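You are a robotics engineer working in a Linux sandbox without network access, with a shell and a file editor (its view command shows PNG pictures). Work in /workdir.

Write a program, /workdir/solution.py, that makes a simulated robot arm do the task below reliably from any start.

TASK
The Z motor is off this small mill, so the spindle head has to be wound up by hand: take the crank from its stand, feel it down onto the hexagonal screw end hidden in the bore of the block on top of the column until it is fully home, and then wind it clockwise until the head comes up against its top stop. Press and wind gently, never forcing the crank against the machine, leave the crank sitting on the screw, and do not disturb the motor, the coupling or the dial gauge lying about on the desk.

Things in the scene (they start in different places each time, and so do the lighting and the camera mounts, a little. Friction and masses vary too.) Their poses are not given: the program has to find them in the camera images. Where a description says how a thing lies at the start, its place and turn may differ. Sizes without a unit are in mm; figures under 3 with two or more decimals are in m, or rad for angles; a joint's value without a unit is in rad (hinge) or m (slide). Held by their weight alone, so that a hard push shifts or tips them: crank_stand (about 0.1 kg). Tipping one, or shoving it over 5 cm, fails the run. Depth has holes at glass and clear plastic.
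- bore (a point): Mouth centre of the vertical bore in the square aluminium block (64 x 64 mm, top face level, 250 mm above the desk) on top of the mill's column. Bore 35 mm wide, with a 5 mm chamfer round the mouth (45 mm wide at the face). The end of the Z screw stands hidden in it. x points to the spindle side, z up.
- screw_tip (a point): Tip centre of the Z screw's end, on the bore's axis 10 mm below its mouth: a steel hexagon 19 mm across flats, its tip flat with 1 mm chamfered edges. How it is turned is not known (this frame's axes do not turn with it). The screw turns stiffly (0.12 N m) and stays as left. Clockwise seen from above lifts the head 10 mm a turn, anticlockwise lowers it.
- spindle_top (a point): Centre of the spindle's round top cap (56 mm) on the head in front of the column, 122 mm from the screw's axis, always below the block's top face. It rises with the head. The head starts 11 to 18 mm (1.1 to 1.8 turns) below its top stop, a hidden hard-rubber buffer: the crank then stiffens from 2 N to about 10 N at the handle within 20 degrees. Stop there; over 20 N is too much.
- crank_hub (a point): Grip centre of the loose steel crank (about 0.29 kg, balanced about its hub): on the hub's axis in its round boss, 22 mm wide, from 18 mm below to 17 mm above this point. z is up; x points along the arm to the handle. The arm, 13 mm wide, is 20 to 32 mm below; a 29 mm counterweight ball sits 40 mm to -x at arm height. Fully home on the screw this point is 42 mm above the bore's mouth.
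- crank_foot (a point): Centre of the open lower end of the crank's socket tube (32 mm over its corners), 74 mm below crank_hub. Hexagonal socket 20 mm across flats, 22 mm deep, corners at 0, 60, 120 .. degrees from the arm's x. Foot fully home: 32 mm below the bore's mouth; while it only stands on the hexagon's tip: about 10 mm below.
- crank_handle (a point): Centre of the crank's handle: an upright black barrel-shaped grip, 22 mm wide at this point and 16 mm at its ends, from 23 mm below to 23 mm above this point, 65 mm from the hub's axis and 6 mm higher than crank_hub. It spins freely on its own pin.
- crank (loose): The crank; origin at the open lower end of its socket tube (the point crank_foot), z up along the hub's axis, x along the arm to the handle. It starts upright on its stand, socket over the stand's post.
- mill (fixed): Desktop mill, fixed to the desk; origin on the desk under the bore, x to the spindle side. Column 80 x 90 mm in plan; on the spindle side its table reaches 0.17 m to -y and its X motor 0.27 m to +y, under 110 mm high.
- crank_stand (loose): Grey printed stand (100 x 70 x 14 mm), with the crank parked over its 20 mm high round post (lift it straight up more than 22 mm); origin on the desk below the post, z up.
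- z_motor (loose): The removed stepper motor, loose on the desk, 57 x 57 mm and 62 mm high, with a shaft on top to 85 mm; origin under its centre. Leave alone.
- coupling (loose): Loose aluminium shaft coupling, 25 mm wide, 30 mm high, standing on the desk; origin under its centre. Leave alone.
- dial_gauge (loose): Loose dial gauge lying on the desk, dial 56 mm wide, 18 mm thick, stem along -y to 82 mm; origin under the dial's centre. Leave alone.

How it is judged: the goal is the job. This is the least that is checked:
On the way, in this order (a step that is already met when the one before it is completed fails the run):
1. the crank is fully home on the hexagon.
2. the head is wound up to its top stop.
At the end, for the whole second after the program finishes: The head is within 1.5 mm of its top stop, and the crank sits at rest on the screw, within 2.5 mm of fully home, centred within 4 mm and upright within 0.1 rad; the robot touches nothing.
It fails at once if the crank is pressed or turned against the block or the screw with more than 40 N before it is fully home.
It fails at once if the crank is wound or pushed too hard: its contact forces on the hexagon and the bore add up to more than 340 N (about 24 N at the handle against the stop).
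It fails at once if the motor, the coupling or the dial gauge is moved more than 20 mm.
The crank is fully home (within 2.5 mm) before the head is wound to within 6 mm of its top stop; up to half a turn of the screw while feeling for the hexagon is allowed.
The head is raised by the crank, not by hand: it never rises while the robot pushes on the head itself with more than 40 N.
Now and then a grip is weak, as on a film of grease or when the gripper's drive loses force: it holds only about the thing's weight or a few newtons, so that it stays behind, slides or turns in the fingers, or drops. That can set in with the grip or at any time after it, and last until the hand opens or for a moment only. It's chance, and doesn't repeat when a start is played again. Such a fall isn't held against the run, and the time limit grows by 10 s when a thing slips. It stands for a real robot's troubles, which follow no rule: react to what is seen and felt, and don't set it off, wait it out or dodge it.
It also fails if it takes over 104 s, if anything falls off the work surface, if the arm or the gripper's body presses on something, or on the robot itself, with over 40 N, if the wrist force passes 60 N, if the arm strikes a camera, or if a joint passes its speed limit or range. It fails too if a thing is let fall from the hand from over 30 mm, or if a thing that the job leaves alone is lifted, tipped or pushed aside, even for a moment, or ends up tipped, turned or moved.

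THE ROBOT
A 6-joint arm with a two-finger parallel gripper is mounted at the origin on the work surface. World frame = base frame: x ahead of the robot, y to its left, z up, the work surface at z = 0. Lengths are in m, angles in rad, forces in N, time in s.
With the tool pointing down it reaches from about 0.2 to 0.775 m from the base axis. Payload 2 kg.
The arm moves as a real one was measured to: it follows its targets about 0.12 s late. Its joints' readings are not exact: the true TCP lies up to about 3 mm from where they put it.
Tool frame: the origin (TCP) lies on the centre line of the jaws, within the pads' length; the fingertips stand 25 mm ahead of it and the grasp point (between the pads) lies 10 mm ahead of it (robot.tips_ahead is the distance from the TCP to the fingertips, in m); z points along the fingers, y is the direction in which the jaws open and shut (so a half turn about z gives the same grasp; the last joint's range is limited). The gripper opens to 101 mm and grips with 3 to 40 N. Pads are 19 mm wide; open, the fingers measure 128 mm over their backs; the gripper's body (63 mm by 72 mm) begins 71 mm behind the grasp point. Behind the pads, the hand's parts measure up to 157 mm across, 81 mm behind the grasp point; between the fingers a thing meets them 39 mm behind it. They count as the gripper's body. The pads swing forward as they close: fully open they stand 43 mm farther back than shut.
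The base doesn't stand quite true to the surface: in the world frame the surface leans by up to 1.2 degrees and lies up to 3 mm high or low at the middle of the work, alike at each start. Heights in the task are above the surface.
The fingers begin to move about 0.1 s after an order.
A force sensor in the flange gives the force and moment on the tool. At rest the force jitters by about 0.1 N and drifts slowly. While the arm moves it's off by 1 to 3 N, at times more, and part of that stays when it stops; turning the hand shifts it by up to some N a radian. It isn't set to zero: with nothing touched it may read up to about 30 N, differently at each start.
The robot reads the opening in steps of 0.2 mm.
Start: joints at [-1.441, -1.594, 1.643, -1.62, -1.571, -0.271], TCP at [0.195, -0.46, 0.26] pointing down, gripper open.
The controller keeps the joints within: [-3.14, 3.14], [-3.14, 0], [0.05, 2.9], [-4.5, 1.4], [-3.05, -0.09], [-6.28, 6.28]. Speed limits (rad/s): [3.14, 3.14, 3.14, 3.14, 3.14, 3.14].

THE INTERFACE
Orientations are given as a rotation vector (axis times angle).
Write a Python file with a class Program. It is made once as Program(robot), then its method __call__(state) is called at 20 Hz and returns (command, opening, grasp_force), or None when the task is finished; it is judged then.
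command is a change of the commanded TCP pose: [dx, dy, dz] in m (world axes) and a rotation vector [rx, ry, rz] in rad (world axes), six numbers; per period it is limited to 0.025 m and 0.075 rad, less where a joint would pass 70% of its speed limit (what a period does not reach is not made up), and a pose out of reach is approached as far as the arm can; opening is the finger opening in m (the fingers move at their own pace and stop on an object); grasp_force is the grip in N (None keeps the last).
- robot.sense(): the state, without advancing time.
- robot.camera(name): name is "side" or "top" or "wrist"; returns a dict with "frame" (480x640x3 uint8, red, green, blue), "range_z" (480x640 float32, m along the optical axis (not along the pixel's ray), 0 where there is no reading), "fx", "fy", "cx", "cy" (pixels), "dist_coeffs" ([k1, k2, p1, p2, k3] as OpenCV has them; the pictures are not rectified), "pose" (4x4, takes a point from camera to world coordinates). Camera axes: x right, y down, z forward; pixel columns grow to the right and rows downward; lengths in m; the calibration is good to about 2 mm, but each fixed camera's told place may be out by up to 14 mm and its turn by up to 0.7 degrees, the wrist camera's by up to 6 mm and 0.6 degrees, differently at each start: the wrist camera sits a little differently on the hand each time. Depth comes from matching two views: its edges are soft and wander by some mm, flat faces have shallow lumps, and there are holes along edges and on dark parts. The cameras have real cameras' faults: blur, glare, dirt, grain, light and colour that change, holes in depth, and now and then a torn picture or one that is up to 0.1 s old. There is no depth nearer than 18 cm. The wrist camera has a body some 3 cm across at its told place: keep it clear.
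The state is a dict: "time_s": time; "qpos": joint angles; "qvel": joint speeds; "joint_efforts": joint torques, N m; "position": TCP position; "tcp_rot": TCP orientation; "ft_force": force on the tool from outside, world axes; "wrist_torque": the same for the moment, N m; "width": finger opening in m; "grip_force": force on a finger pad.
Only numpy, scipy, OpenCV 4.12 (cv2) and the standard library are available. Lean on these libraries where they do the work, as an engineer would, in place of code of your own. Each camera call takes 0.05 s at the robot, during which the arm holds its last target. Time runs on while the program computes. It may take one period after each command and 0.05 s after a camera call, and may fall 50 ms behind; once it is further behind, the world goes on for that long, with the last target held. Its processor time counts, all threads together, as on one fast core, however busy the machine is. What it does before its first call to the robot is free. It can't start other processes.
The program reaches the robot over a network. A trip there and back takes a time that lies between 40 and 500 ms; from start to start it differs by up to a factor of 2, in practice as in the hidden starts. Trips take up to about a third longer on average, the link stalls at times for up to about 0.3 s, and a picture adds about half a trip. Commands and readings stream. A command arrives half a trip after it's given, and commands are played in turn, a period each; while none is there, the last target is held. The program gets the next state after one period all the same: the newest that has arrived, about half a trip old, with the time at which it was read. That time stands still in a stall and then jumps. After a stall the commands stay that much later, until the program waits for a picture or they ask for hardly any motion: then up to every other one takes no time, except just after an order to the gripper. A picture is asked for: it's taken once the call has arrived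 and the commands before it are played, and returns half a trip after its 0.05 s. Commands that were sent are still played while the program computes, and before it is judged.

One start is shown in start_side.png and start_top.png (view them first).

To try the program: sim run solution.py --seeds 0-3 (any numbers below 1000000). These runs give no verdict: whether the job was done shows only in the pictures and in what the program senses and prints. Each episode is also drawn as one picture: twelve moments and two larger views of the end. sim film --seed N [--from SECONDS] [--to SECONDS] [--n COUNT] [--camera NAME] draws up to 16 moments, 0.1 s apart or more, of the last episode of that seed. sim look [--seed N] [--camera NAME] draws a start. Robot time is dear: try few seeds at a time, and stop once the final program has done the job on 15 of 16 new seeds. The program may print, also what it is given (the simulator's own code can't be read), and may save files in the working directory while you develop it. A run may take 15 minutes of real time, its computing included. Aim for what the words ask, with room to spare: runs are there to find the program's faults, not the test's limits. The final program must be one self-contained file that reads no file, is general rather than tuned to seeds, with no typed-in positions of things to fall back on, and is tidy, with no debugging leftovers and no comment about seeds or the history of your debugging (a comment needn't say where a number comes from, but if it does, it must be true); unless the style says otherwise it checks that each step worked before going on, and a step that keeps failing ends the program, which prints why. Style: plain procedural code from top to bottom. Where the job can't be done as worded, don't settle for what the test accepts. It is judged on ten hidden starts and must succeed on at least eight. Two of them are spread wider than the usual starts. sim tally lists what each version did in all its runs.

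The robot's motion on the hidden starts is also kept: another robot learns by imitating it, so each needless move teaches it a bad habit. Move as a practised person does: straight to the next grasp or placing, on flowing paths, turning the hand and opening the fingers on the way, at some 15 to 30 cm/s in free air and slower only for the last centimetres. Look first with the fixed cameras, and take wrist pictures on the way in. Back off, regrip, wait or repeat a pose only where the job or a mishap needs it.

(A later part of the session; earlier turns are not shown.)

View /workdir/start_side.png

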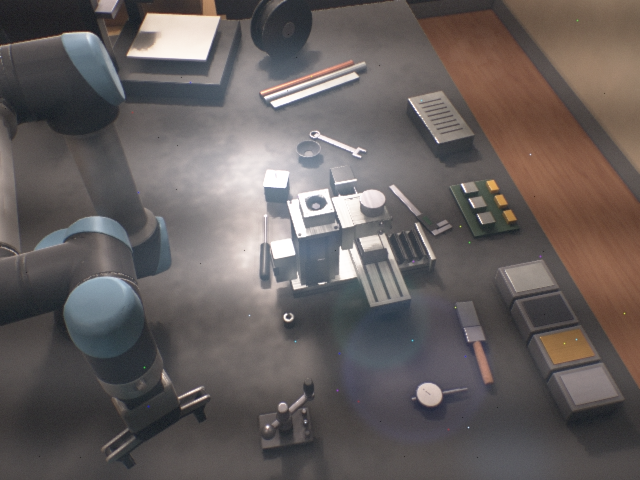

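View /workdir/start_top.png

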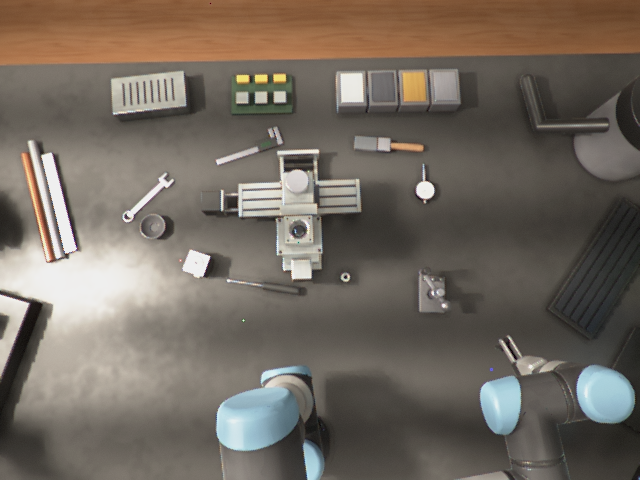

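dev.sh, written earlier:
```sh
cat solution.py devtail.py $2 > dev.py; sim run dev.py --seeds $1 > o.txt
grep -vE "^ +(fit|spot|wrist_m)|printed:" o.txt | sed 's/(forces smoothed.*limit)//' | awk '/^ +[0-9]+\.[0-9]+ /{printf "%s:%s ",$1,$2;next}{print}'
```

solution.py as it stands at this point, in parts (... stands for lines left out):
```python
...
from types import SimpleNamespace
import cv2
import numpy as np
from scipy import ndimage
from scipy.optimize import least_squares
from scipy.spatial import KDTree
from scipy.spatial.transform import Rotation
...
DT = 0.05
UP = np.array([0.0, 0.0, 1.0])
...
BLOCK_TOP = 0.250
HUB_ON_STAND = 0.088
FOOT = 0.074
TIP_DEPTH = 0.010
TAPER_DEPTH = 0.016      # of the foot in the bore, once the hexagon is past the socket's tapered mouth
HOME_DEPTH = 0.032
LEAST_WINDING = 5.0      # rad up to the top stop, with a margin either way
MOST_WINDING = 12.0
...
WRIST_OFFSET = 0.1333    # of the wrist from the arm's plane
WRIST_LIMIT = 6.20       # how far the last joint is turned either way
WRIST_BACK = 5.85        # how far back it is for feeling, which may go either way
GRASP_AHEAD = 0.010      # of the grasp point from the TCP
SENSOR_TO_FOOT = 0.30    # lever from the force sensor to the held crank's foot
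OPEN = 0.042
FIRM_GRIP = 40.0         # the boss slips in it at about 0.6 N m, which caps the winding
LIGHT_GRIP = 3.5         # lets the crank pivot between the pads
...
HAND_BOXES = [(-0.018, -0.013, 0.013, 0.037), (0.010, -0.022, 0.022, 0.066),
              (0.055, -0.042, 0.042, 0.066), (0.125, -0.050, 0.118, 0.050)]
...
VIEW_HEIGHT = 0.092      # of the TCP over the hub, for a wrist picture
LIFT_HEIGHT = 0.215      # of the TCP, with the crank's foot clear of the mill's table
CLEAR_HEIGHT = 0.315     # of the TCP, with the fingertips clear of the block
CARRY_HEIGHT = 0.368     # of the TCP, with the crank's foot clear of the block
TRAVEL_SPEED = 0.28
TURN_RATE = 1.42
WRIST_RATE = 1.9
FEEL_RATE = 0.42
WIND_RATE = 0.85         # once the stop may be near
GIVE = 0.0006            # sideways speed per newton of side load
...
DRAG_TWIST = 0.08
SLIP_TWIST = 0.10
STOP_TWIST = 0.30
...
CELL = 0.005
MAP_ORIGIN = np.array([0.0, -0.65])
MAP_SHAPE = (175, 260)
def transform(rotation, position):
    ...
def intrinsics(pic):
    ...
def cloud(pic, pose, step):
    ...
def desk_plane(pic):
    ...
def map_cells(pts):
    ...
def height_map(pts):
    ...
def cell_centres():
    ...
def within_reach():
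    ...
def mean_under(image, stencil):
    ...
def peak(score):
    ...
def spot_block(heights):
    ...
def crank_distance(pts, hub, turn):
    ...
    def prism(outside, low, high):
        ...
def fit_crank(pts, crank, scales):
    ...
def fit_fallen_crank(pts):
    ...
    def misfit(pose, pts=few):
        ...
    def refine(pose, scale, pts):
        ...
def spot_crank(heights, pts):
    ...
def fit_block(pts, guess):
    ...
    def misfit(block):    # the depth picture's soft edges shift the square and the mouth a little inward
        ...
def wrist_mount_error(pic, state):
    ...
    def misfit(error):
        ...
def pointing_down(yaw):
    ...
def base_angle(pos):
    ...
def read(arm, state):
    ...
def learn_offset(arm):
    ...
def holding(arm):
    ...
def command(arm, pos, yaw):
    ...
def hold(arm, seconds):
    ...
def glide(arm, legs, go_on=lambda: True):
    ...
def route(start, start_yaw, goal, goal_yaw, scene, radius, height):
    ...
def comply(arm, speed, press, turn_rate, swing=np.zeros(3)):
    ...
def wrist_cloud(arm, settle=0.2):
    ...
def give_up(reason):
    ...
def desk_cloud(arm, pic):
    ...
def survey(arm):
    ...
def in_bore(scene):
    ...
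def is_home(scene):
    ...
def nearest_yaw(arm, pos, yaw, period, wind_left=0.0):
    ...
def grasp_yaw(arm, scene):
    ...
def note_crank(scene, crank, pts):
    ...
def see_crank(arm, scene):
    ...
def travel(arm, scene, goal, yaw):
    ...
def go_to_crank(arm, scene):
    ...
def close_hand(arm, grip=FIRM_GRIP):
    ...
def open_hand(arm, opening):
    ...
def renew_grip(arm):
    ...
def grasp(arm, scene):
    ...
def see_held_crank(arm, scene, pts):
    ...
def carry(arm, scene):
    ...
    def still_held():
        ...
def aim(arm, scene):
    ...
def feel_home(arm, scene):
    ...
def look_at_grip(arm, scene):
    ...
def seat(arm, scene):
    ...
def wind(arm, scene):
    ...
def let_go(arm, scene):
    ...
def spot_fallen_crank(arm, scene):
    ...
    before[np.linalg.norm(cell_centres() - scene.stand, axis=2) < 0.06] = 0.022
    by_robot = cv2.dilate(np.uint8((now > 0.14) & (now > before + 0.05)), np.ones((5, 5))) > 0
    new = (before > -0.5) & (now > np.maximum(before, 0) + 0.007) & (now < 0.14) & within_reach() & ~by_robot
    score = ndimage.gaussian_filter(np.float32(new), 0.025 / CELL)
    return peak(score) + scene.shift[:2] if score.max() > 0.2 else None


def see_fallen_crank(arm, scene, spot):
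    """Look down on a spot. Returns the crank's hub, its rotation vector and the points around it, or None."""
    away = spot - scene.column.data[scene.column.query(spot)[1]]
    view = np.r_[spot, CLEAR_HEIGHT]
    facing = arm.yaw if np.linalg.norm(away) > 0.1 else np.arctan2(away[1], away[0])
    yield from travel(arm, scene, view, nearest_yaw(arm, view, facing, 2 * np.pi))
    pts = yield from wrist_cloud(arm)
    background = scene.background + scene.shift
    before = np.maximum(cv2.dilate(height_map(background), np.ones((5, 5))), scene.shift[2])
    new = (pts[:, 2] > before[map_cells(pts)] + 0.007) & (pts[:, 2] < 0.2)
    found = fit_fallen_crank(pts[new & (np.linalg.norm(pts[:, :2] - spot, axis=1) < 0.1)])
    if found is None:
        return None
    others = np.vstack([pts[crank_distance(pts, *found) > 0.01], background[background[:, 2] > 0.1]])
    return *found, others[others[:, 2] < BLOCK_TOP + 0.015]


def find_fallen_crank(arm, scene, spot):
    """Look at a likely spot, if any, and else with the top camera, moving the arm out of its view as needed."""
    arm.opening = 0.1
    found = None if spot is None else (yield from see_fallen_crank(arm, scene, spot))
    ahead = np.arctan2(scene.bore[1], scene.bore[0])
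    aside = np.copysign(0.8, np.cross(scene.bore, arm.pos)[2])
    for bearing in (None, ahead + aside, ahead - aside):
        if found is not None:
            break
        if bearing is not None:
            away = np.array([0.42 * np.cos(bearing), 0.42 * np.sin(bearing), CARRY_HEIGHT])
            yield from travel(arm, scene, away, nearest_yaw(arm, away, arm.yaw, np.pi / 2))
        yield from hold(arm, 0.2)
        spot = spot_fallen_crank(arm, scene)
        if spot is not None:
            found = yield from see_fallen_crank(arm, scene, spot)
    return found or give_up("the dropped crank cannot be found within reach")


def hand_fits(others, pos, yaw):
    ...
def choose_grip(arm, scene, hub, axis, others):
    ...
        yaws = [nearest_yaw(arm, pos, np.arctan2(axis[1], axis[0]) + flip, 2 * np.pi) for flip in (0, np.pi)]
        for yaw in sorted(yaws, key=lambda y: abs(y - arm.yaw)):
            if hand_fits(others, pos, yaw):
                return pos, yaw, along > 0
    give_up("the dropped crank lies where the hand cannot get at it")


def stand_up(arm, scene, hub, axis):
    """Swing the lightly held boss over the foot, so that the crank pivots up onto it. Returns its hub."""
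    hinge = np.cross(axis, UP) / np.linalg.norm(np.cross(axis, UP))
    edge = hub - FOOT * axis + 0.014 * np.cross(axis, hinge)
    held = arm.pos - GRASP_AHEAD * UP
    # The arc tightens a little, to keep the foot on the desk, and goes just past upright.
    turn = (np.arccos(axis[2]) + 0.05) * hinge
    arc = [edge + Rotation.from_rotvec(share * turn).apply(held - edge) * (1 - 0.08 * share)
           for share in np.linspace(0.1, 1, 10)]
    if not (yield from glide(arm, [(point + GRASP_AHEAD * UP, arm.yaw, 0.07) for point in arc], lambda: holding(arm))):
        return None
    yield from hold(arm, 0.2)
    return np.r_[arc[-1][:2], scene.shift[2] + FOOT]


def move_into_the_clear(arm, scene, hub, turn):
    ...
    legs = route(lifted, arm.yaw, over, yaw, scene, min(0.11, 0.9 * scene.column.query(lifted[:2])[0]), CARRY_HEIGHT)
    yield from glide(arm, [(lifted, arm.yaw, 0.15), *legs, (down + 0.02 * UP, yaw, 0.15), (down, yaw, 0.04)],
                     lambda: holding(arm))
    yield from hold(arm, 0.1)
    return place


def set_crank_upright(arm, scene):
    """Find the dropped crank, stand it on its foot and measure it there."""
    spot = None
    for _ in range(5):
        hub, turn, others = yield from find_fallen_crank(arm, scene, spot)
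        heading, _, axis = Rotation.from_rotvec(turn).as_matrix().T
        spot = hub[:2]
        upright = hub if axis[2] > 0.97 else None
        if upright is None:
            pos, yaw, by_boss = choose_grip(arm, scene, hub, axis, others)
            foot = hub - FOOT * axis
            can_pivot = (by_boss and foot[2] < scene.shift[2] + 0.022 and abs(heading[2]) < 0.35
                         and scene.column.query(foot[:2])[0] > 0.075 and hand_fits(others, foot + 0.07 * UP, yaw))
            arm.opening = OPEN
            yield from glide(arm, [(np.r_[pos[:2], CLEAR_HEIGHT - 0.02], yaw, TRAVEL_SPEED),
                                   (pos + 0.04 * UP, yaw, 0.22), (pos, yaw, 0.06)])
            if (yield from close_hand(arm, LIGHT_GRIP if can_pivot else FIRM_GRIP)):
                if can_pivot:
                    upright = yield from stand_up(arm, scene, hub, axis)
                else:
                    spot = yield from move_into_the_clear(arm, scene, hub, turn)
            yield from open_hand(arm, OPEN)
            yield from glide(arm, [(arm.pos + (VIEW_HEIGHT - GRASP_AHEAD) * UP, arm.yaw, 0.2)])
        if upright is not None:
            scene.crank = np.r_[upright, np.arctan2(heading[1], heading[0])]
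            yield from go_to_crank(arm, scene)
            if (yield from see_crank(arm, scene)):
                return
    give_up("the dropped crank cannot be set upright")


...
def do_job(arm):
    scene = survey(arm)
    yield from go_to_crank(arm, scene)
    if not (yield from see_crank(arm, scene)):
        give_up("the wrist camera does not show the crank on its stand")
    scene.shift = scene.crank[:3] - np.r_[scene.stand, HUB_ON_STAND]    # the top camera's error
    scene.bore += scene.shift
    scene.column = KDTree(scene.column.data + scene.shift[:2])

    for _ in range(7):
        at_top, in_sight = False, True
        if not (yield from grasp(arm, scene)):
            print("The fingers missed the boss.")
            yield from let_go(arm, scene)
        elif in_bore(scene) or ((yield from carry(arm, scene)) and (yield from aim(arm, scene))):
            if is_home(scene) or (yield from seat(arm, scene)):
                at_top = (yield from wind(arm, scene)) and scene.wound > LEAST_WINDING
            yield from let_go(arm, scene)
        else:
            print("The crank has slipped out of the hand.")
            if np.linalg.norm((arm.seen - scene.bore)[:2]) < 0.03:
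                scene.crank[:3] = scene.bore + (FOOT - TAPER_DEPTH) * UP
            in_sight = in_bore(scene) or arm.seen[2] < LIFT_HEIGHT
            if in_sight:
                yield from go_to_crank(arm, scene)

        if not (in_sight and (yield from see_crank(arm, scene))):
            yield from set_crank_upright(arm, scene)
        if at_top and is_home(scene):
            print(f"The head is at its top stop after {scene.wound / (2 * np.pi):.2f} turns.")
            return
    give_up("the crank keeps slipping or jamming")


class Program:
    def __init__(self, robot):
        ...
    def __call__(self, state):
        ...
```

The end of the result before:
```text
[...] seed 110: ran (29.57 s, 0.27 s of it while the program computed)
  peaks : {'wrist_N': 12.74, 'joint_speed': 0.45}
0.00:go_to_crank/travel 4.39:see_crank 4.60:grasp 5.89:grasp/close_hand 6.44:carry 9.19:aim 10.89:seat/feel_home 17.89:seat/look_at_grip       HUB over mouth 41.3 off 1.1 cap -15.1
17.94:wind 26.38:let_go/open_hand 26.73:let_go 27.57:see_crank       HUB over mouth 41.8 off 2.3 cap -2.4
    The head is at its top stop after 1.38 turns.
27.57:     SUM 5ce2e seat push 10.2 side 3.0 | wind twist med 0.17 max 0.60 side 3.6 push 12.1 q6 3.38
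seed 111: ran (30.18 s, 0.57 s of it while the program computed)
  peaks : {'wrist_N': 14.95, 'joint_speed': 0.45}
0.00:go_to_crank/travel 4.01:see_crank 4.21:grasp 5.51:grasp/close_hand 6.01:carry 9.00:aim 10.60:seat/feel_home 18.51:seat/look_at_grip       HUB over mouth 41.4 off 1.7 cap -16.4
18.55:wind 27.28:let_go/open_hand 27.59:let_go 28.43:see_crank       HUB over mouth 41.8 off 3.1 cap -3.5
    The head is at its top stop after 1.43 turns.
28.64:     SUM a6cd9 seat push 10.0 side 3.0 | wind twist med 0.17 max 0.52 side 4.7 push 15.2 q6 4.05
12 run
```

```bash
cd /workdir; sim run solution.py --seeds 2000-2015 | sed 's/(forces smoothed.*limit)//' | grep -v "printed:" | tee final.txt | grep -v drawn; grep drawn final.txt | head -2
```

```text
seed 2000: ran (32.82 s, 0.36 s of it while the program computed)
  peaks : {'wrist_N': 14.66, 'joint_speed': 0.45}
    The head is at its top stop after 1.49 turns.
seed 2001: ran (28.79 s, 0.55 s of it while the program computed)
  peaks : {'wrist_N': 14.98, 'joint_speed': 0.6}
    The head is at its top stop after 1.34 turns.
seed 2002: ran (30.12 s, 0.54 s of it while the program computed)
  peaks : {'wrist_N': 5.81, 'joint_speed': 0.45}
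    The head is at its top stop after 1.57 turns.
seed 2003: ran (29.26 s, 0.53 s of it while the program computed)
  peaks : {'wrist_N': 12.63, 'joint_speed': 0.45}
    The head is at its top stop after 1.55 turns.
seed 2004: ran (26.37 s, 0.38 s of it while the program computed)
  peaks : {'wrist_N': 11.31, 'joint_speed': 0.57}
    The head is at its top stop after 1.23 turns.
seed 2005: ran (27.85 s, 0.16 s of it while the program computed)
  peaks : {'wrist_N': 13.29, 'joint_speed': 0.45}
    The head is at its top stop after 1.44 turns.
seed 2006: ran (29.07 s, 0.74 s of it while the program computed)
  peaks : {'wrist_N': 11.01, 'joint_speed': 0.45}
    The head is at its top stop after 1.45 turns.
seed 2007: ran (32.8 s, 0.57 s of it while the program computed)
  peaks : {'wrist_N': 11.72, 'joint_speed': 0.52}
    The head is at its top stop after 1.80 turns.
seed 2008: ran (29.03 s, 0.24 s of it while the program computed)
  peaks : {'wrist_N': 8.85, 'joint_speed': 0.55}
    The head is at its top stop after 1.59 turns.
seed 2009: ran (33.1 s, 1.52 s of it while the program computed)
  peaks : {'wrist_N': 10.5, 'joint_speed': 0.45}
    The head is at its top stop after 1.70 turns.
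seed 2010: ran (30.22 s, 0.2 s of it while the program computed)
  peaks : {'wrist_N': 10.79, 'joint_speed': 0.45}
    The head is at its top stop after 1.61 turns.
seed 2011: ran (27.06 s, 0.52 s of it while the program computed)
  peaks : {'wrist_N': 11.94, 'joint_speed': 0.45}
    The head is at its top stop after 1.26 turns.
seed 2012: ran (31.43 s, 0.37 s of it while the program computed)
  peaks : {'wrist_N': 12.17, 'joint_speed': 0.57}
    The head is at its top stop after 1.76 turns.
seed 2013: ran (27.14 s, 0.29 s of it while the program computed)
  peaks : {'wrist_N': 11.25, 'joint_speed': 0.55}
    The head is at its top stop after 1.24 turns.
seed 2014: ran (27.77 s, 0.17 s of it while the program computed)
  peaks : {'wrist_N': 5.08, 'joint_speed': 0.45}
    The head is at its top stop after 1.45 turns.
seed 2015: ran (29.83 s, 0.59 s of it while the program computed)
  peaks : {'wrist_N': 10.14, 'joint_speed': 0.45}
    The head is at its top stop after 1.53 turns.
16 run
seed 2000 drawn, picture: /workdir/pics/film_104_2000.png
seed 2001 drawn, picture: /workdir/pics/film_104_2001.png
```

```bash
cd /workdir; python3 - <<'E'
import cv2,numpy as np
ims=[]
for s in range(2000,2016):
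    f=cv2.imread(f'pics/film_104_{s}.png')
    ims.append(np.hstack([cv2.resize(f[675:,:600],(300,225),interpolation=cv2.INTER_AREA),f[450:675,990:1170]]))
cv2.imwrite('pics/m.png',np.vstack([np.hstack(ims[i:i+4]) for i in range(0,16,4)]))
E
sim tally | tail -30; grep -nE "seed|debug|open\(" solution.py; wc -l solution.py
```

View /workdir/pics/m.png

View /workdir/pics/film_104_2001.png

```text
versions 1-5: 28 runs
version 6, dev.py: 10 runs, on seeds 20-29; peak wrist force 16 N, highest fall 0 mm, largest shift of a thing to be left alone 0 mm
version 7, dev.py: 8 runs, on seeds 30-37; peak wrist force 23 N, highest fall 410 mm, largest shift of a thing to be left alone 258 mm
version 8, dev.py: 4 runs, on seeds 31,34,36-37; peak wrist force 23 N, highest fall 235 mm, largest shift of a thing to be left alone 16 mm
version 9, dev.py: 6 runs, on seeds 31-33,35-36,38; peak wrist force 29 N, highest fall 251 mm, largest shift of a thing to be left alone 60 mm
version 10, dev.py: 8 runs, on seeds 6,13,19-20,24,26,29,36; peak wrist force 18 N, highest fall 0 mm, largest shift of a thing to be left alone 0 mm
version 11, dev.py: 1 runs, on seeds 40; peak wrist force 11 N, highest fall 0 mm, largest shift of a thing to be left alone 0 mm
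version 12, dev.py: 2 runs, on seeds 41-42; peak wrist force 7 N, highest fall 0 mm, largest shift of a thing to be left alone 0 mm
version 13, dev.py: 2 runs, on seeds 43-44; peak wrist force 13 N, highest fall 0 mm, largest shift of a thing to be left alone 0 mm
version 14, dev.py: 1 runs, on seeds 41; peak wrist force 6 N, highest fall 0 mm, largest shift of a thing to be left alone 0 mm
version 15, dev.py: 6 runs, on seeds 32-33,38,45-47; peak wrist force 36 N, highest fall 249 mm, largest shift of a thing to be left alone 84 mm
version 16, dev.py: 12 runs, on seeds 100-111; peak wrist force 15 N, highest fall 0 mm, largest shift of a thing to be left alone 0 mm
version 17, solution.py as it stands: 16 runs, on seeds 2000-2015; peak wrist force 15 N, highest fall 0 mm, largest shift of a thing to be left alone 0 mm
871 solution.py
```

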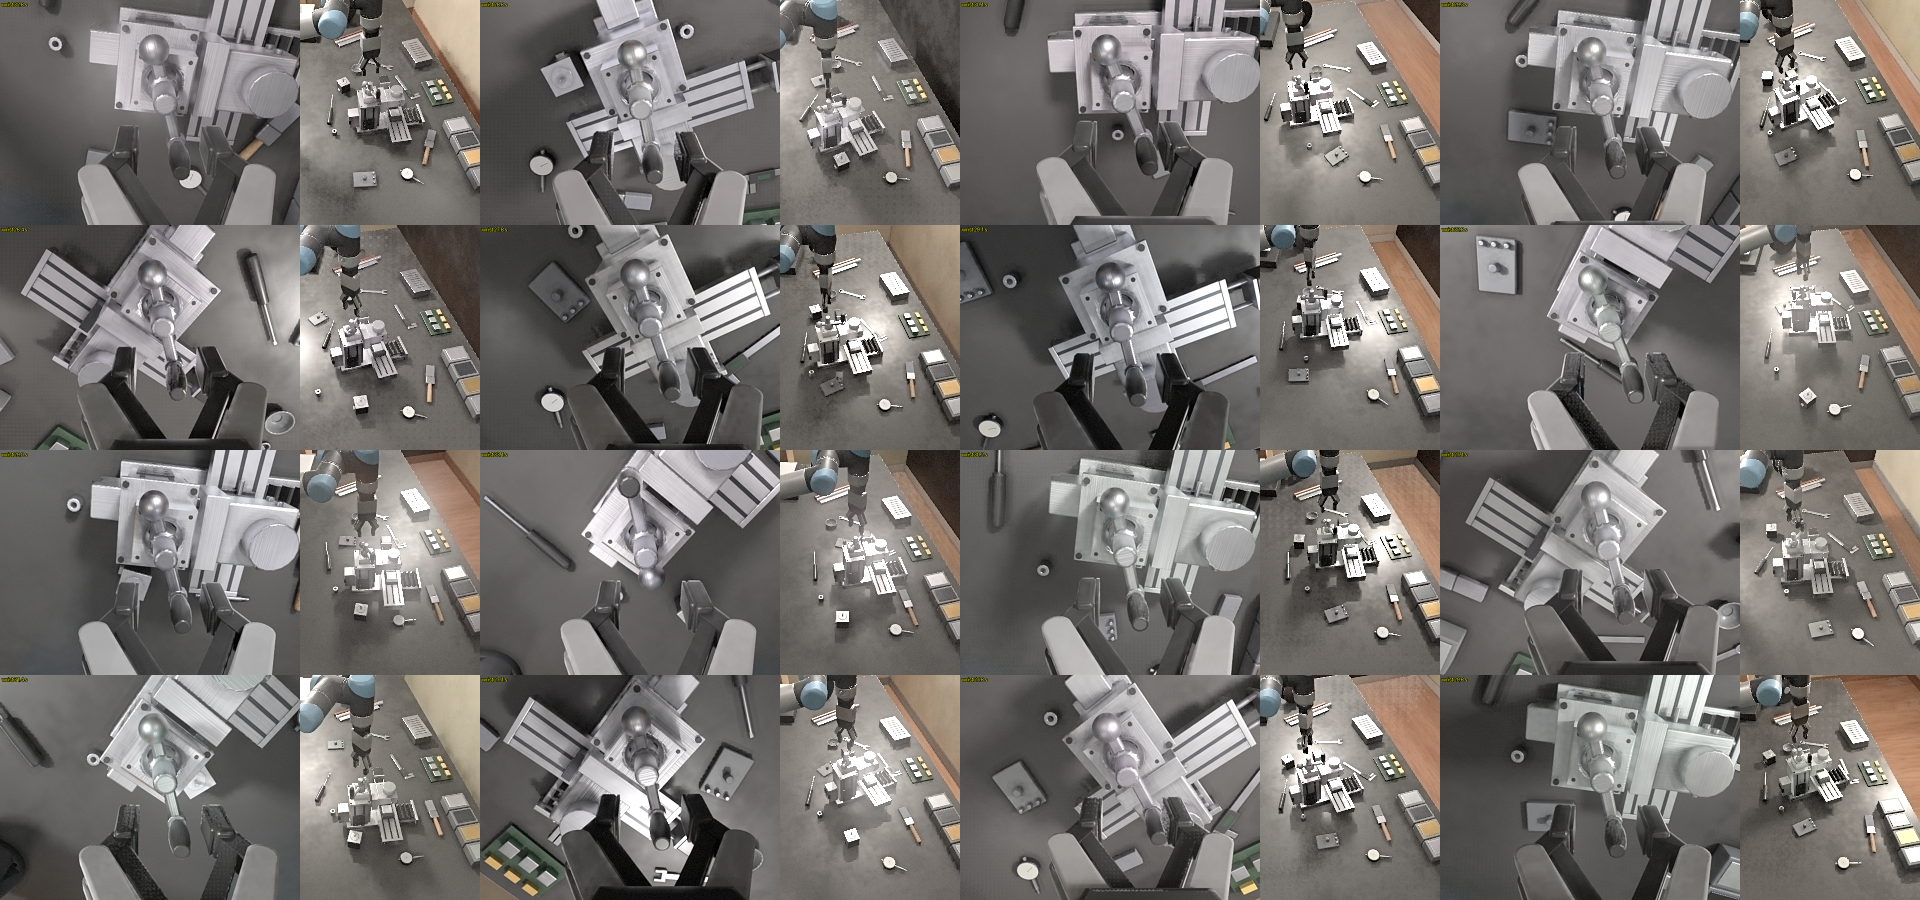

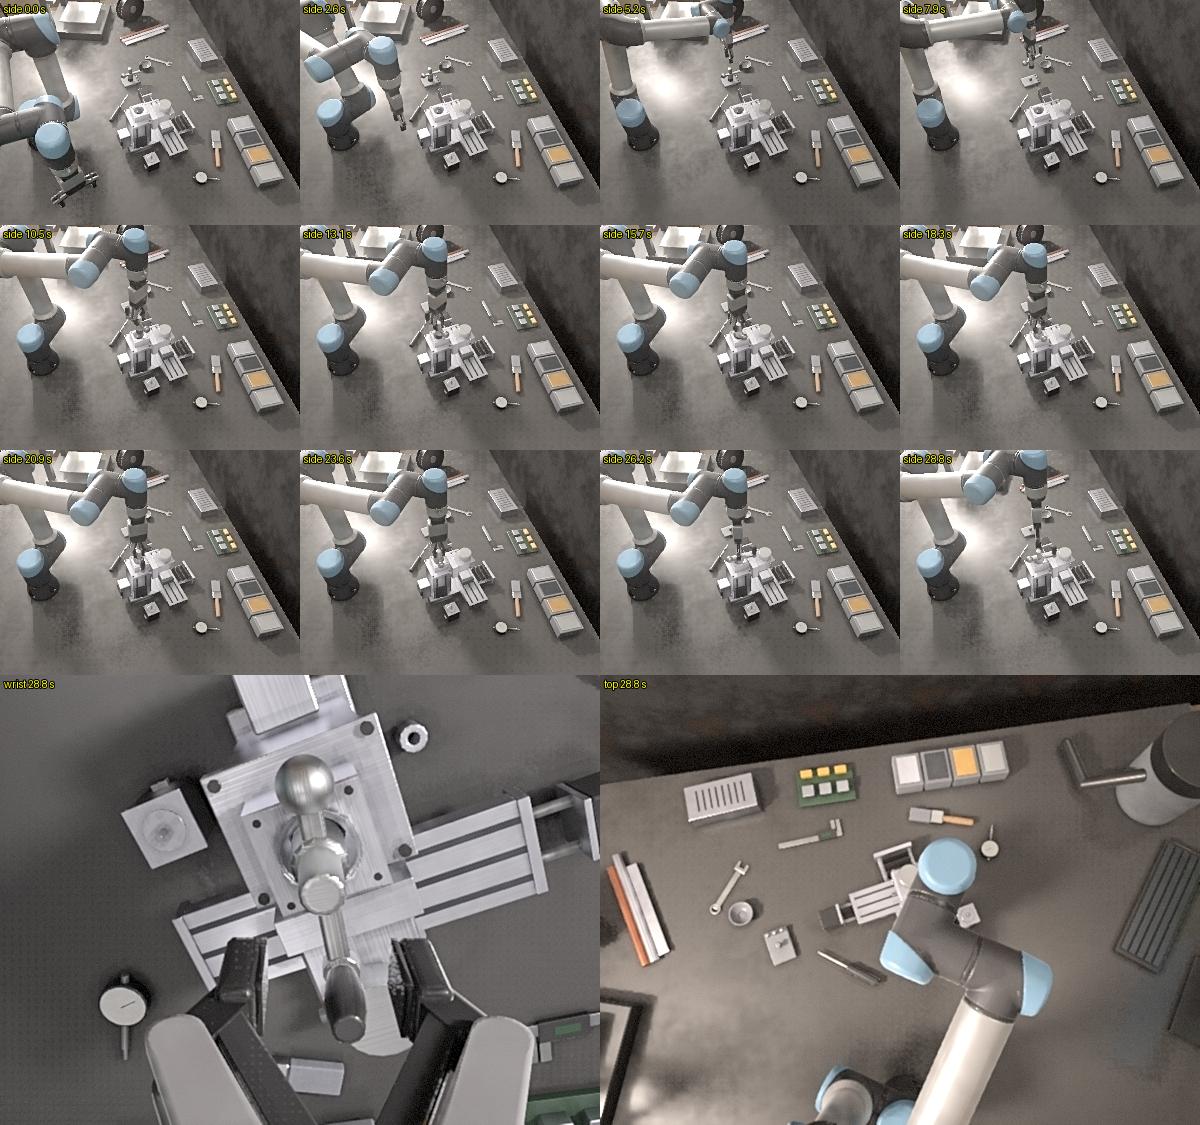

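```bash
cd /workdir; python3 - <<'E'
import pickle,cv2,numpy as np,glob,os
rows=[]
for s,i in ((32,'d1757'),(33,'4dadf'),(46,'73984'),(47,'8e682')):
    log,pics=pickle.load(open(f'data/r_{i}.pkl','rb'))
    tops=[p[1]['frame'][...,::-1] for p in pics if p[0]=='top']
    end=cv2.resize(cv2.imread(max(glob.glob(f'pics/film_*_{s}.png'),key=os.path.getmtime))[675:,600:],(640,480))
    rows.append(np.hstack([cv2.resize(x[130:370,140:500],(540,360)) for x in (tops[0],tops[-1],end)]))
cv2.imwrite('pics/m.png',np.vstack(rows))
E
```

View /workdir/pics/m.png

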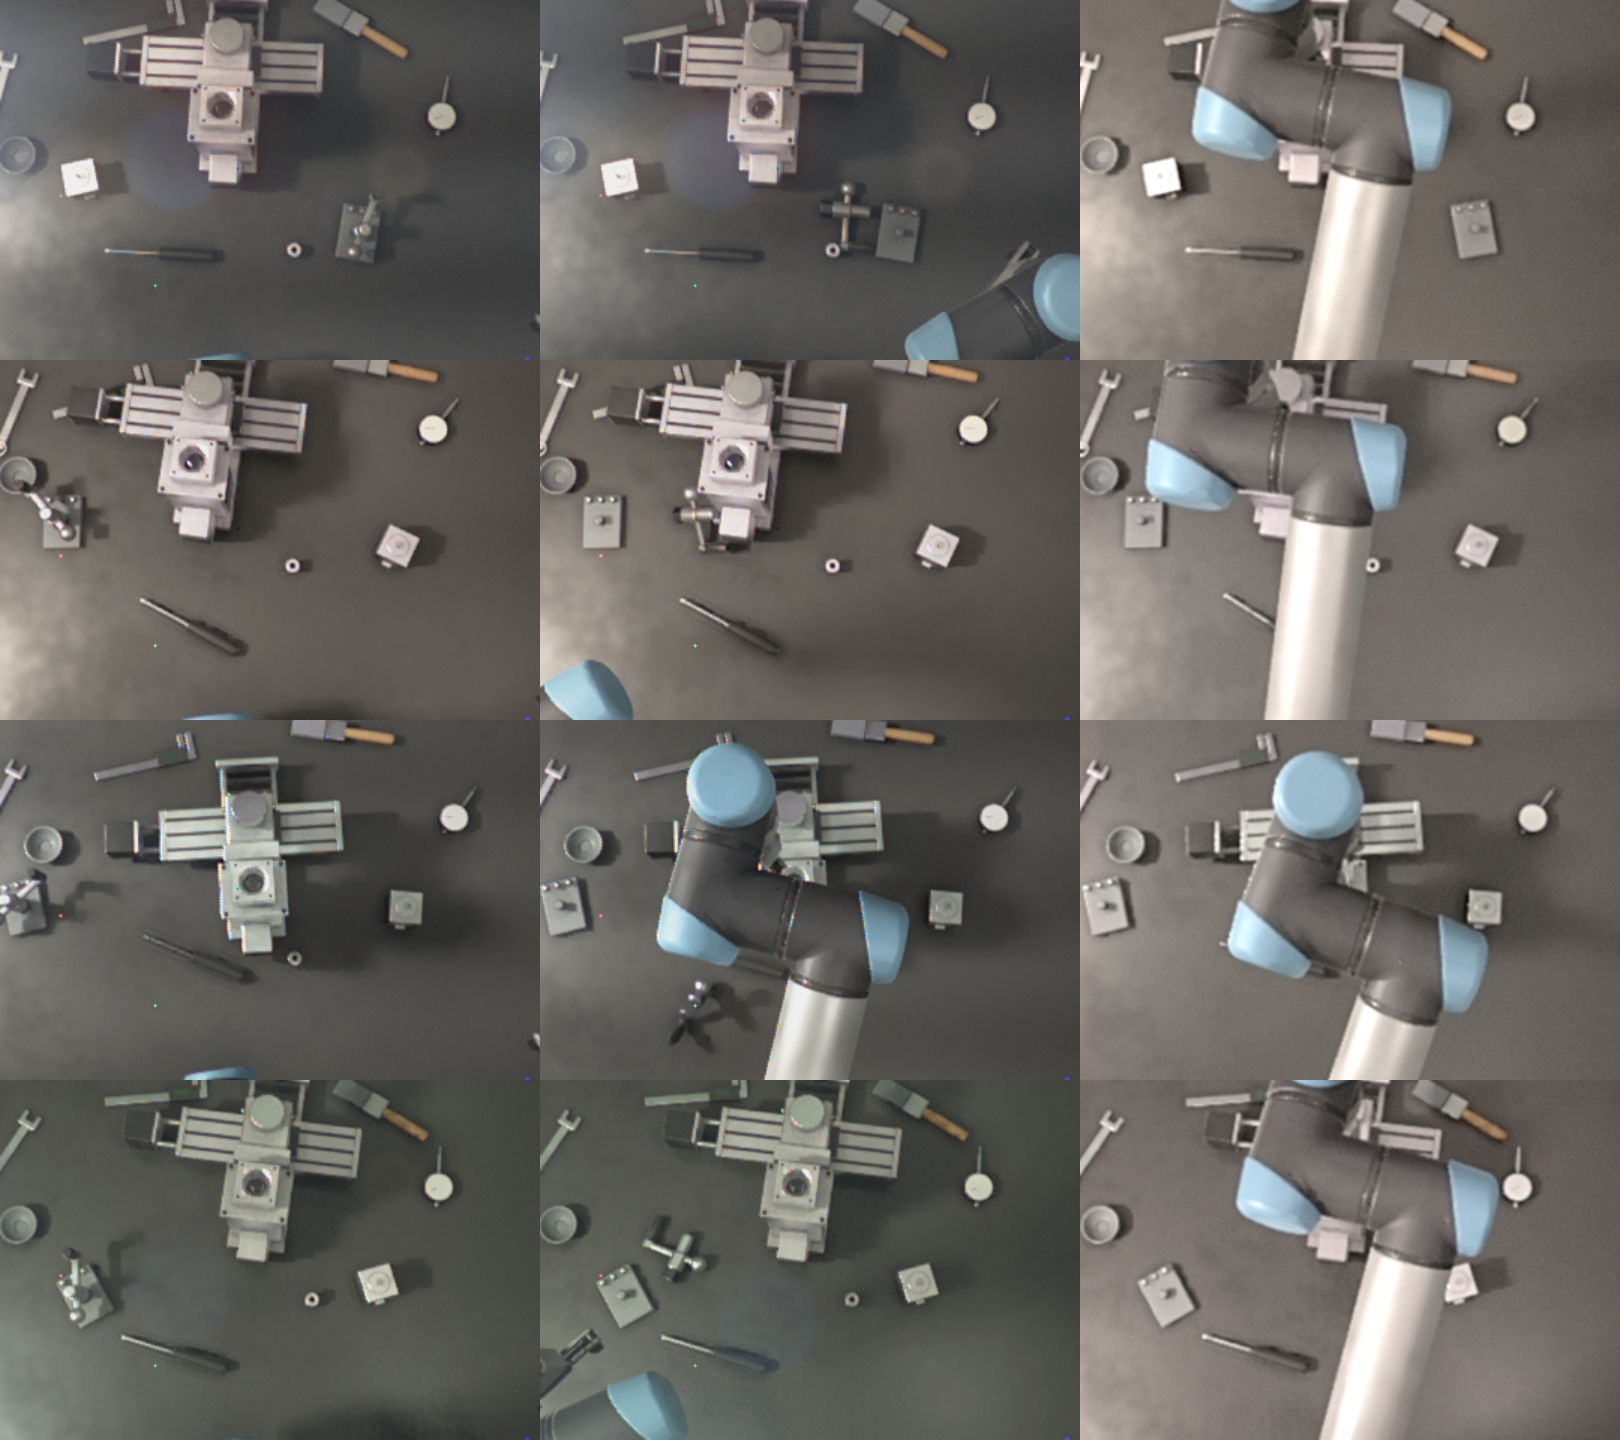

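```bash
cd /workdir; python3 - <<'E'
p=open('solution.py').read()
def rep(a,b):
    global p
    assert p.count(a)==1,a
    p=p.replace(a,b)
rep("""            foot = hub - FOOT * axis
            can_pivot = (by_boss and foot[2] < scene.shift[2] + 0.022 and abs(heading[2]) < 0.35
                         and scene.column.query(foot[:2])[0] > 0.075 and hand_fits(others, foot + 0.07 * UP, yaw))
""","""            can_pivot = by_boss and room_to_pivot(scene, hub, heading, axis, others, yaw)
""")
rep("def stand_up(",'''def room_to_pivot(scene, hub, heading, axis, others, yaw):
    """Whether the crank lies flat on the desk, with nothing in the way of it or the hand as it rises."""
    foot = hub - FOOT * axis
    flat = foot[2] < scene.shift[2] + 0.022 and abs(heading[2]) < 0.15 and abs(axis[2]) < 0.15
    raised = others[others[:, 2] > scene.shift[2] + 0.011] - foot
    swept = (abs(raised @ heading - 0.01) < 0.078) & (abs(raised @ axis - 0.025) < 0.05)
    return (flat and swept.sum() < 25 and scene.column.query(foot[:2])[0] > 0.075
            and hand_fits(others, foot + 0.07 * UP, yaw))


def stand_up(''')
open('solution.py','w').write(p)
E
sh dev.sh 32,35,37,31 droptest.py | sed 's/set_crank_upright/scu/g; s/find_fallen_crank/ffc/g; s/see_fallen_crank/sfc/g' | grep -v drawn; sim tally | tail -1
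```

```text
seed 32: ran (70.21 s, 1.99 s of it while the program computed)
  peaks : {'wrist_N': 10.77, 'joint_speed': 0.45}
0.00:go_to_crank/travel 4.40:see_crank 4.60:grasp 5.83:grasp/close_hand 6.33:carry     DROP at [ 0.5269109  -0.03019947  0.368     ]
9.28:aim     The crank has slipped out of the hand.
9.48:scu/ffc       SPOT None
9.92:scu/ffc/travel 12.01:scu/ffc       SPOT [ 0.44375734 -0.16825076]
12.21:scu/ffc/sfc/travel 13.70:scu/ffc/sfc       FALLEN 2618 (array([ 0.416, -0.147,  0.015]), [[-0.79, -0.6, 0.16], [-0.62, 0.76, -0.18]], np.float64(0.88))
13.90:scu 17.64:scu/close_hand 18.14:scu/move_into_the_clear 21.09:scu/open_hand 21.39:scu 22.24:scu/ffc/sfc/travel 23.39:scu/ffc/sfc       FALLEN 2086 (array([ 0.572, -0.205,  0.015]), [[-0.81, -0.59, -0.06], [-0.59, 0.81, -0.02]], np.float64(0.99))
23.59:scu 26.39:scu/close_hand 26.89:scu/stand_up 29.39:scu/open_hand 29.79:scu 30.64:scu/go_to_crank/travel 32.19:scu/see_crank 32.95:scu/ffc/sfc/travel 34.24:scu/ffc/sfc       FALLEN 1930 (array([ 0.577, -0.231,  0.015]), [[-0.78, -0.63, -0.06], [-0.63, 0.78, -0.01]], np.float64(0.98))
34.44:scu 38.12:scu/close_hand 38.62:scu/stand_up 41.12:scu/open_hand 41.48:scu 42.33:scu/go_to_crank/travel 43.88:scu/see_crank 44.08:grasp 45.36:grasp/close_hand 45.86:carry 48.25:aim 49.89:seat/feel_home 55.99:seat/look_at_grip       HUB over mouth 41.5 off 1.3 cap -19.5
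56.04:wind 67.17:let_go/open_hand 67.47:let_go 68.32:see_crank       HUB over mouth 42.0 off 2.7 cap -2.9
    The head is at its top stop after 1.75 turns.
68.52:     SUM d1757 seat push 8.9 side 2.6 | wind twist med 0.16 max 0.52 side 3.5 push 11.7 q6 5.51
seed 35: ran (58.37 s, 1.35 s of it while the program computed)
  peaks : {'wrist_N': 11.39, 'joint_speed': 0.45}
0.00:go_to_crank/travel 3.94:see_crank 4.14:grasp 5.36:grasp/close_hand 5.86:carry     DROP at [ 0.38566636 -0.20877917  0.368     ]
8.36:aim     The crank has slipped out of the hand.
8.56:scu/ffc       SPOT None
8.98:scu/ffc/travel 10.72:scu/ffc       SPOT [ 0.48773182 -0.21992766]
10.92:scu/ffc/sfc/travel 12.59:scu/ffc/sfc       FALLEN 1754 (array([ 0.519, -0.235,  0.017]), [[-0.5, -0.84, 0.2], [0.86, -0.51, 0.0]], np.float64(0.84))
12.78:scu 16.82:scu/close_hand 17.32:scu/move_into_the_clear 19.92:scu/open_hand 20.22:scu 21.07:scu/ffc/sfc/travel 22.17:scu/ffc/sfc       FALLEN 2132 (array([ 0.536, -0.304,  0.018]), [[0.48, 0.88, -0.07], [0.88, -0.48, -0.01]], np.float64(0.98))
22.37:scu 25.05:scu/close_hand 25.56:scu/stand_up 28.01:scu/open_hand 28.31:scu 29.16:scu/go_to_crank/travel 30.71:scu/see_crank 30.91:grasp 32.13:grasp/close_hand 32.63:carry     The crank has slipped out of the hand.
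33.48:go_to_crank/travel 34.03:see_crank 34.23:grasp 35.45:grasp/close_hand 35.96:carry 38.01:aim 39.62:seat/feel_home 46.33:seat/look_at_grip       HUB over mouth 41.6 off 1.1 cap -15.6
46.38:wind 55.37:let_go/open_hand 55.67:let_go 56.52:see_crank       HUB over mouth 41.7 off 2.4 cap -3.5
    The head is at its top stop after 1.46 turns.
56.73:     SUM 0f7b5 seat push 8.6 side 2.4 | wind twist med 0.17 max 0.59 side 3.7 push 13.1 q6 3.95
seed 37: ran (54.97 s, 1.32 s of it while the program computed)
  peaks : {'wrist_N': 11.52, 'joint_speed': 0.45}
0.00:go_to_crank/travel 4.12:see_crank 4.33:grasp 5.53:grasp/close_hand 6.04:carry     DROP at [ 0.47495823 -0.27878865  0.29238122]
7.74:aim     The crank has slipped out of the hand.
7.94:scu/ffc       SPOT [ 0.51277038 -0.18718915]
8.34:scu/ffc/sfc/travel 10.11:scu/ffc/sfc       FALLEN 1209 (array([ 0.471, -0.153,  0.017]), [[0.91, -0.41, -0.06], [0.41, 0.91, 0.0]], np.float64(0.96))
10.31:scu 13.62:scu/close_hand 14.01:scu/move_into_the_clear 17.02:scu/open_hand 17.31:scu 18.17:scu/ffc/sfc/travel 19.31:scu/ffc/sfc       FALLEN 1924 (array([ 0.319, -0.243,  0.016]), [[0.92, -0.4, -0.06], [0.4, 0.92, -0.01]], np.float64(0.98))
19.51:scu 22.22:scu/close_hand 22.71:scu/stand_up 25.21:scu/open_hand 25.51:scu 26.36:scu/go_to_crank/travel 27.92:scu/see_crank 28.11:grasp 29.31:grasp/close_hand 29.81:carry 32.51:aim 34.17:seat/feel_home 40.26:seat/look_at_grip       HUB over mouth 41.5 off 1.3 cap -20.7
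40.31:wind 52.07:let_go/open_hand 52.37:let_go 53.22:see_crank       HUB over mouth 41.5 off 2.1 cap None
    The head is at its top stop after 1.84 turns.
53.42:     SUM 69b57 seat push 8.6 side 2.8 | wind twist med 0.17 max 0.62 side 4.6 push 12.8 q6 6.11
seed 31: ran (72.8 s, 1.99 s of it while the program computed)
  peaks : {'wrist_N': 13.62, 'joint_speed': 0.52}
0.00:go_to_crank/travel 4.75:see_crank 4.95:grasp 6.19:grasp/close_hand 6.68:carry     DROP at [0.58296342 0.15623786 0.36500042]
    The crank has slipped out of the hand.
9.38:scu/ffc       SPOT None
9.59:scu/ffc/travel 11.92:scu/ffc       SPOT [0.65346548 0.17159436]
12.01:scu/ffc/sfc/travel 14.34:scu/ffc/sfc       FALLEN 1446 (array([0.683, 0.178, 0.017]), [[-0.29, 0.96, -0.05], [0.96, 0.28, -0.04]], np.float64(0.95))
14.54:scu 18.42:scu/close_hand 18.87:scu/move_into_the_clear 19.77:scu/open_hand 20.07:scu 20.93:scu/ffc/sfc/travel 21.82:scu/ffc/sfc       FALLEN 1394 (array([0.684, 0.181, 0.016]), [[-0.26, 0.97, -0.03], [0.97, 0.26, -0.02]], np.float64(0.97))
22.02:scu 24.87:scu/close_hand 25.32:scu/move_into_the_clear 27.92:scu/open_hand 28.22:scu 29.07:scu/ffc/sfc/travel 30.22:scu/ffc/sfc       FALLEN 2213 (array([0.616, 0.202, 0.018]), [[-0.21, 0.98, -0.05], [0.98, 0.21, -0.01]], np.float64(0.98))
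30.42:scu 33.08:scu/close_hand 33.62:scu/stand_up 34.58:scu/open_hand 34.92:scu 35.77:scu/ffc/sfc/travel 36.77:scu/ffc/sfc       FALLEN 2331 (array([0.615, 0.206, 0.018]), [[-0.26, 0.97, -0.05], [0.97, 0.26, -0.01]], np.float64(0.98))
36.98:scu 39.58:scu/close_hand 40.08:scu/stand_up 42.53:scu/open_hand 42.83:scu 43.67:scu/go_to_crank/travel 45.23:scu/see_crank 45.43:grasp 46.70:grasp/close_hand 47.20:carry 51.15:aim 52.83:seat/feel_home 59.38:seat/look_at_grip       HUB over mouth 41.4 off 0.4 cap -18.9
59.42:wind 69.75:let_go/open_hand 70.05:let_go 70.90:see_crank       HUB over mouth 41.7 off 1.1 cap -1.5
    The head is at its top stop after 1.64 turns.
71.10:     SUM ed081 seat push 8.8 side 1.4 | wind twist med 0.16 max 0.54 side 2.1 push 12.3 q6 4.35
4 run
The program as it stands hasn't run.
```

```bash
cd /workdir; sim run solution.py --seeds 3000-3015 | sed 's/(forces smoothed.*limit)//' | grep -vE "printed:|drawn"; sim tally | tail -3; python3 - <<'E'
import cv2,numpy as np,glob
ims=[cv2.resize(cv2.imread(glob.glob(f'pics/film_*_{s}.png')[0])[675:,:600],(400,300),interpolation=cv2.INTER_AREA) for s in range(3000,3016)]
cv2.imwrite('pics/m.png',np.vstack([np.hstack(ims[i:i+4]) for i in range(0,16,4)]))
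E
```

View /workdir/pics/m.png

```text
seed 3000: ran (27.98 s, 0.61 s of it while the program computed)
  peaks : {'wrist_N': 13.33, 'joint_speed': 0.45}
    The head is at its top stop after 1.31 turns.
seed 3001: ran (30.06 s, 0.68 s of it while the program computed)
  peaks : {'wrist_N': 12.3, 'joint_speed': 0.45}
    The head is at its top stop after 1.39 turns.
seed 3002: ran (33.3 s, 0.62 s of it while the program computed)
  peaks : {'wrist_N': 12.57, 'joint_speed': 0.51}
    The head is at its top stop after 1.43 turns.
seed 3003: ran (26.57 s, 0.53 s of it while the program computed)
  peaks : {'wrist_N': 12.03, 'joint_speed': 0.54}
    The head is at its top stop after 1.16 turns.
seed 3004: ran (27.21 s, 0.21 s of it while the program computed)
  peaks : {'wrist_N': 13.16, 'joint_speed': 0.59}
    The head is at its top stop after 1.23 turns.
seed 3005: ran (27.67 s, 0.25 s of it while the program computed)
  peaks : {'wrist_N': 14.23, 'joint_speed': 0.45}
    The head is at its top stop after 1.20 turns.
seed 3006: ran (29.1 s, 0.44 s of it while the program computed)
  peaks : {'wrist_N': 10.36, 'joint_speed': 0.45}
    The head is at its top stop after 1.66 turns.
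seed 3007: ran (29.56 s, 0.42 s of it while the program computed)
  peaks : {'wrist_N': 17.5, 'joint_speed': 0.54}
    The head is at its top stop after 1.19 turns.
seed 3008: ran (31.52 s, 0.82 s of it while the program computed)
  peaks : {'wrist_N': 11.48, 'joint_speed': 0.45}
    The head is at its top stop after 1.55 turns.
seed 3009: ran (30.46 s, 0.72 s of it while the program computed)
  peaks : {'wrist_N': 12.36, 'joint_speed': 0.45}
    The head is at its top stop after 1.47 turns.
seed 3010: ran (29.17 s, 0.52 s of it while the program computed)
  peaks : {'wrist_N': 12.84, 'joint_speed': 0.45}
    The head is at its top stop after 1.45 turns.
seed 3011: ran (28.96 s, 1.35 s of it while the program computed)
  peaks : {'wrist_N': 13.25, 'joint_speed': 0.45}
    The head is at its top stop after 1.40 turns.
seed 3012: ran (27.43 s, 0.73 s of it while the program computed)
  peaks : {'wrist_N': 10.78, 'joint_speed': 0.59}
    The head is at its top stop after 1.26 turns.
seed 3013: ran (30.15 s, 0.19 s of it while the program computed)
  peaks : {'wrist_N': 11.79, 'joint_speed': 0.55}
    The head is at its top stop after 1.64 turns.
seed 3014: ran (31.42 s, 0.68 s of it while the program computed)
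  peaks : {'wrist_N': 13.98, 'joint_speed': 0.6}
    The head is at its top stop after 1.58 turns.
seed 3015: ran (32.72 s, 0.35 s of it while the program computed)
  peaks : {'wrist_N': 10.9, 'joint_speed': 0.54}
    The head is at its top stop after 1.82 turns.
16 run
version 17, solution.py: 16 runs, on seeds 2000-2015; peak wrist force 15 N, highest fall 0 mm, largest shift of a thing to be left alone 0 mm
version 18, dev.py: 4 runs, on seeds 31-32,35,37; peak wrist force 14 N, highest fall 233 mm, largest shift of a thing to be left alone 2 mm
version 19, solution.py as it stands: 16 runs, on seeds 3000-3015; peak wrist force 18 N, highest fall 0 mm, largest shift of a thing to be left alone 0 mm
```

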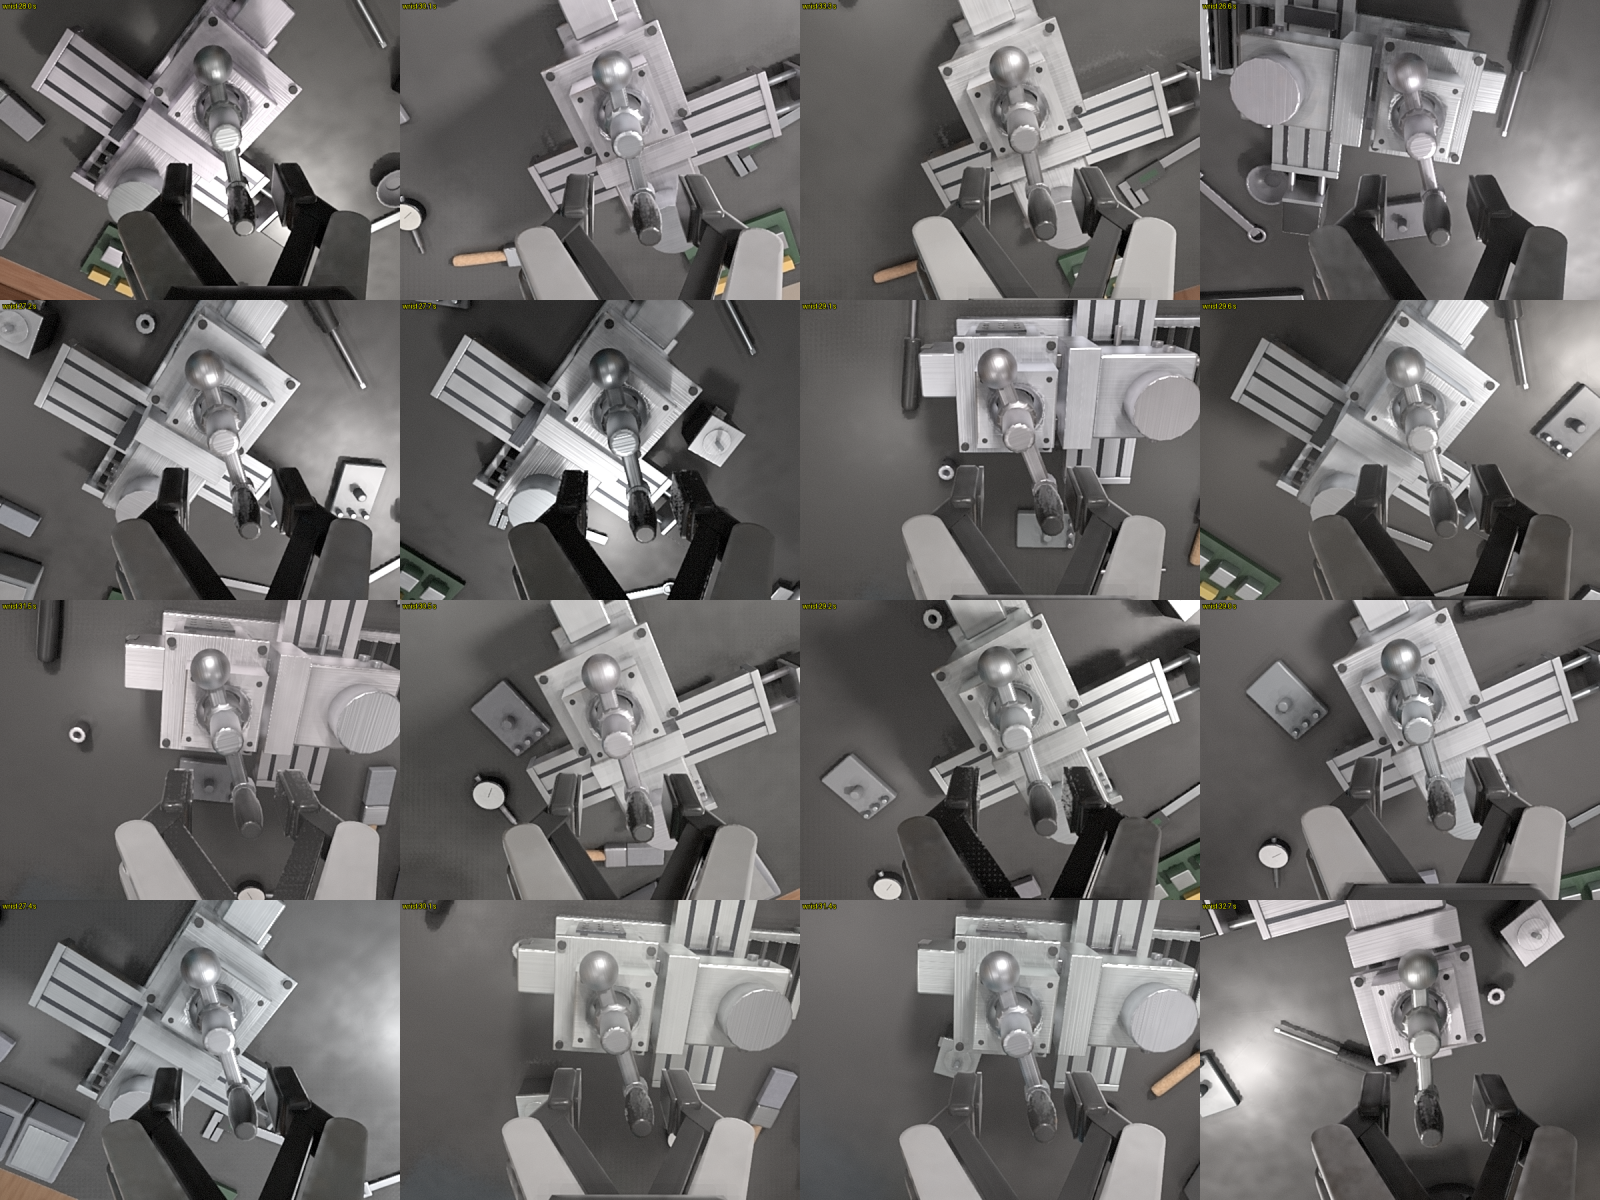

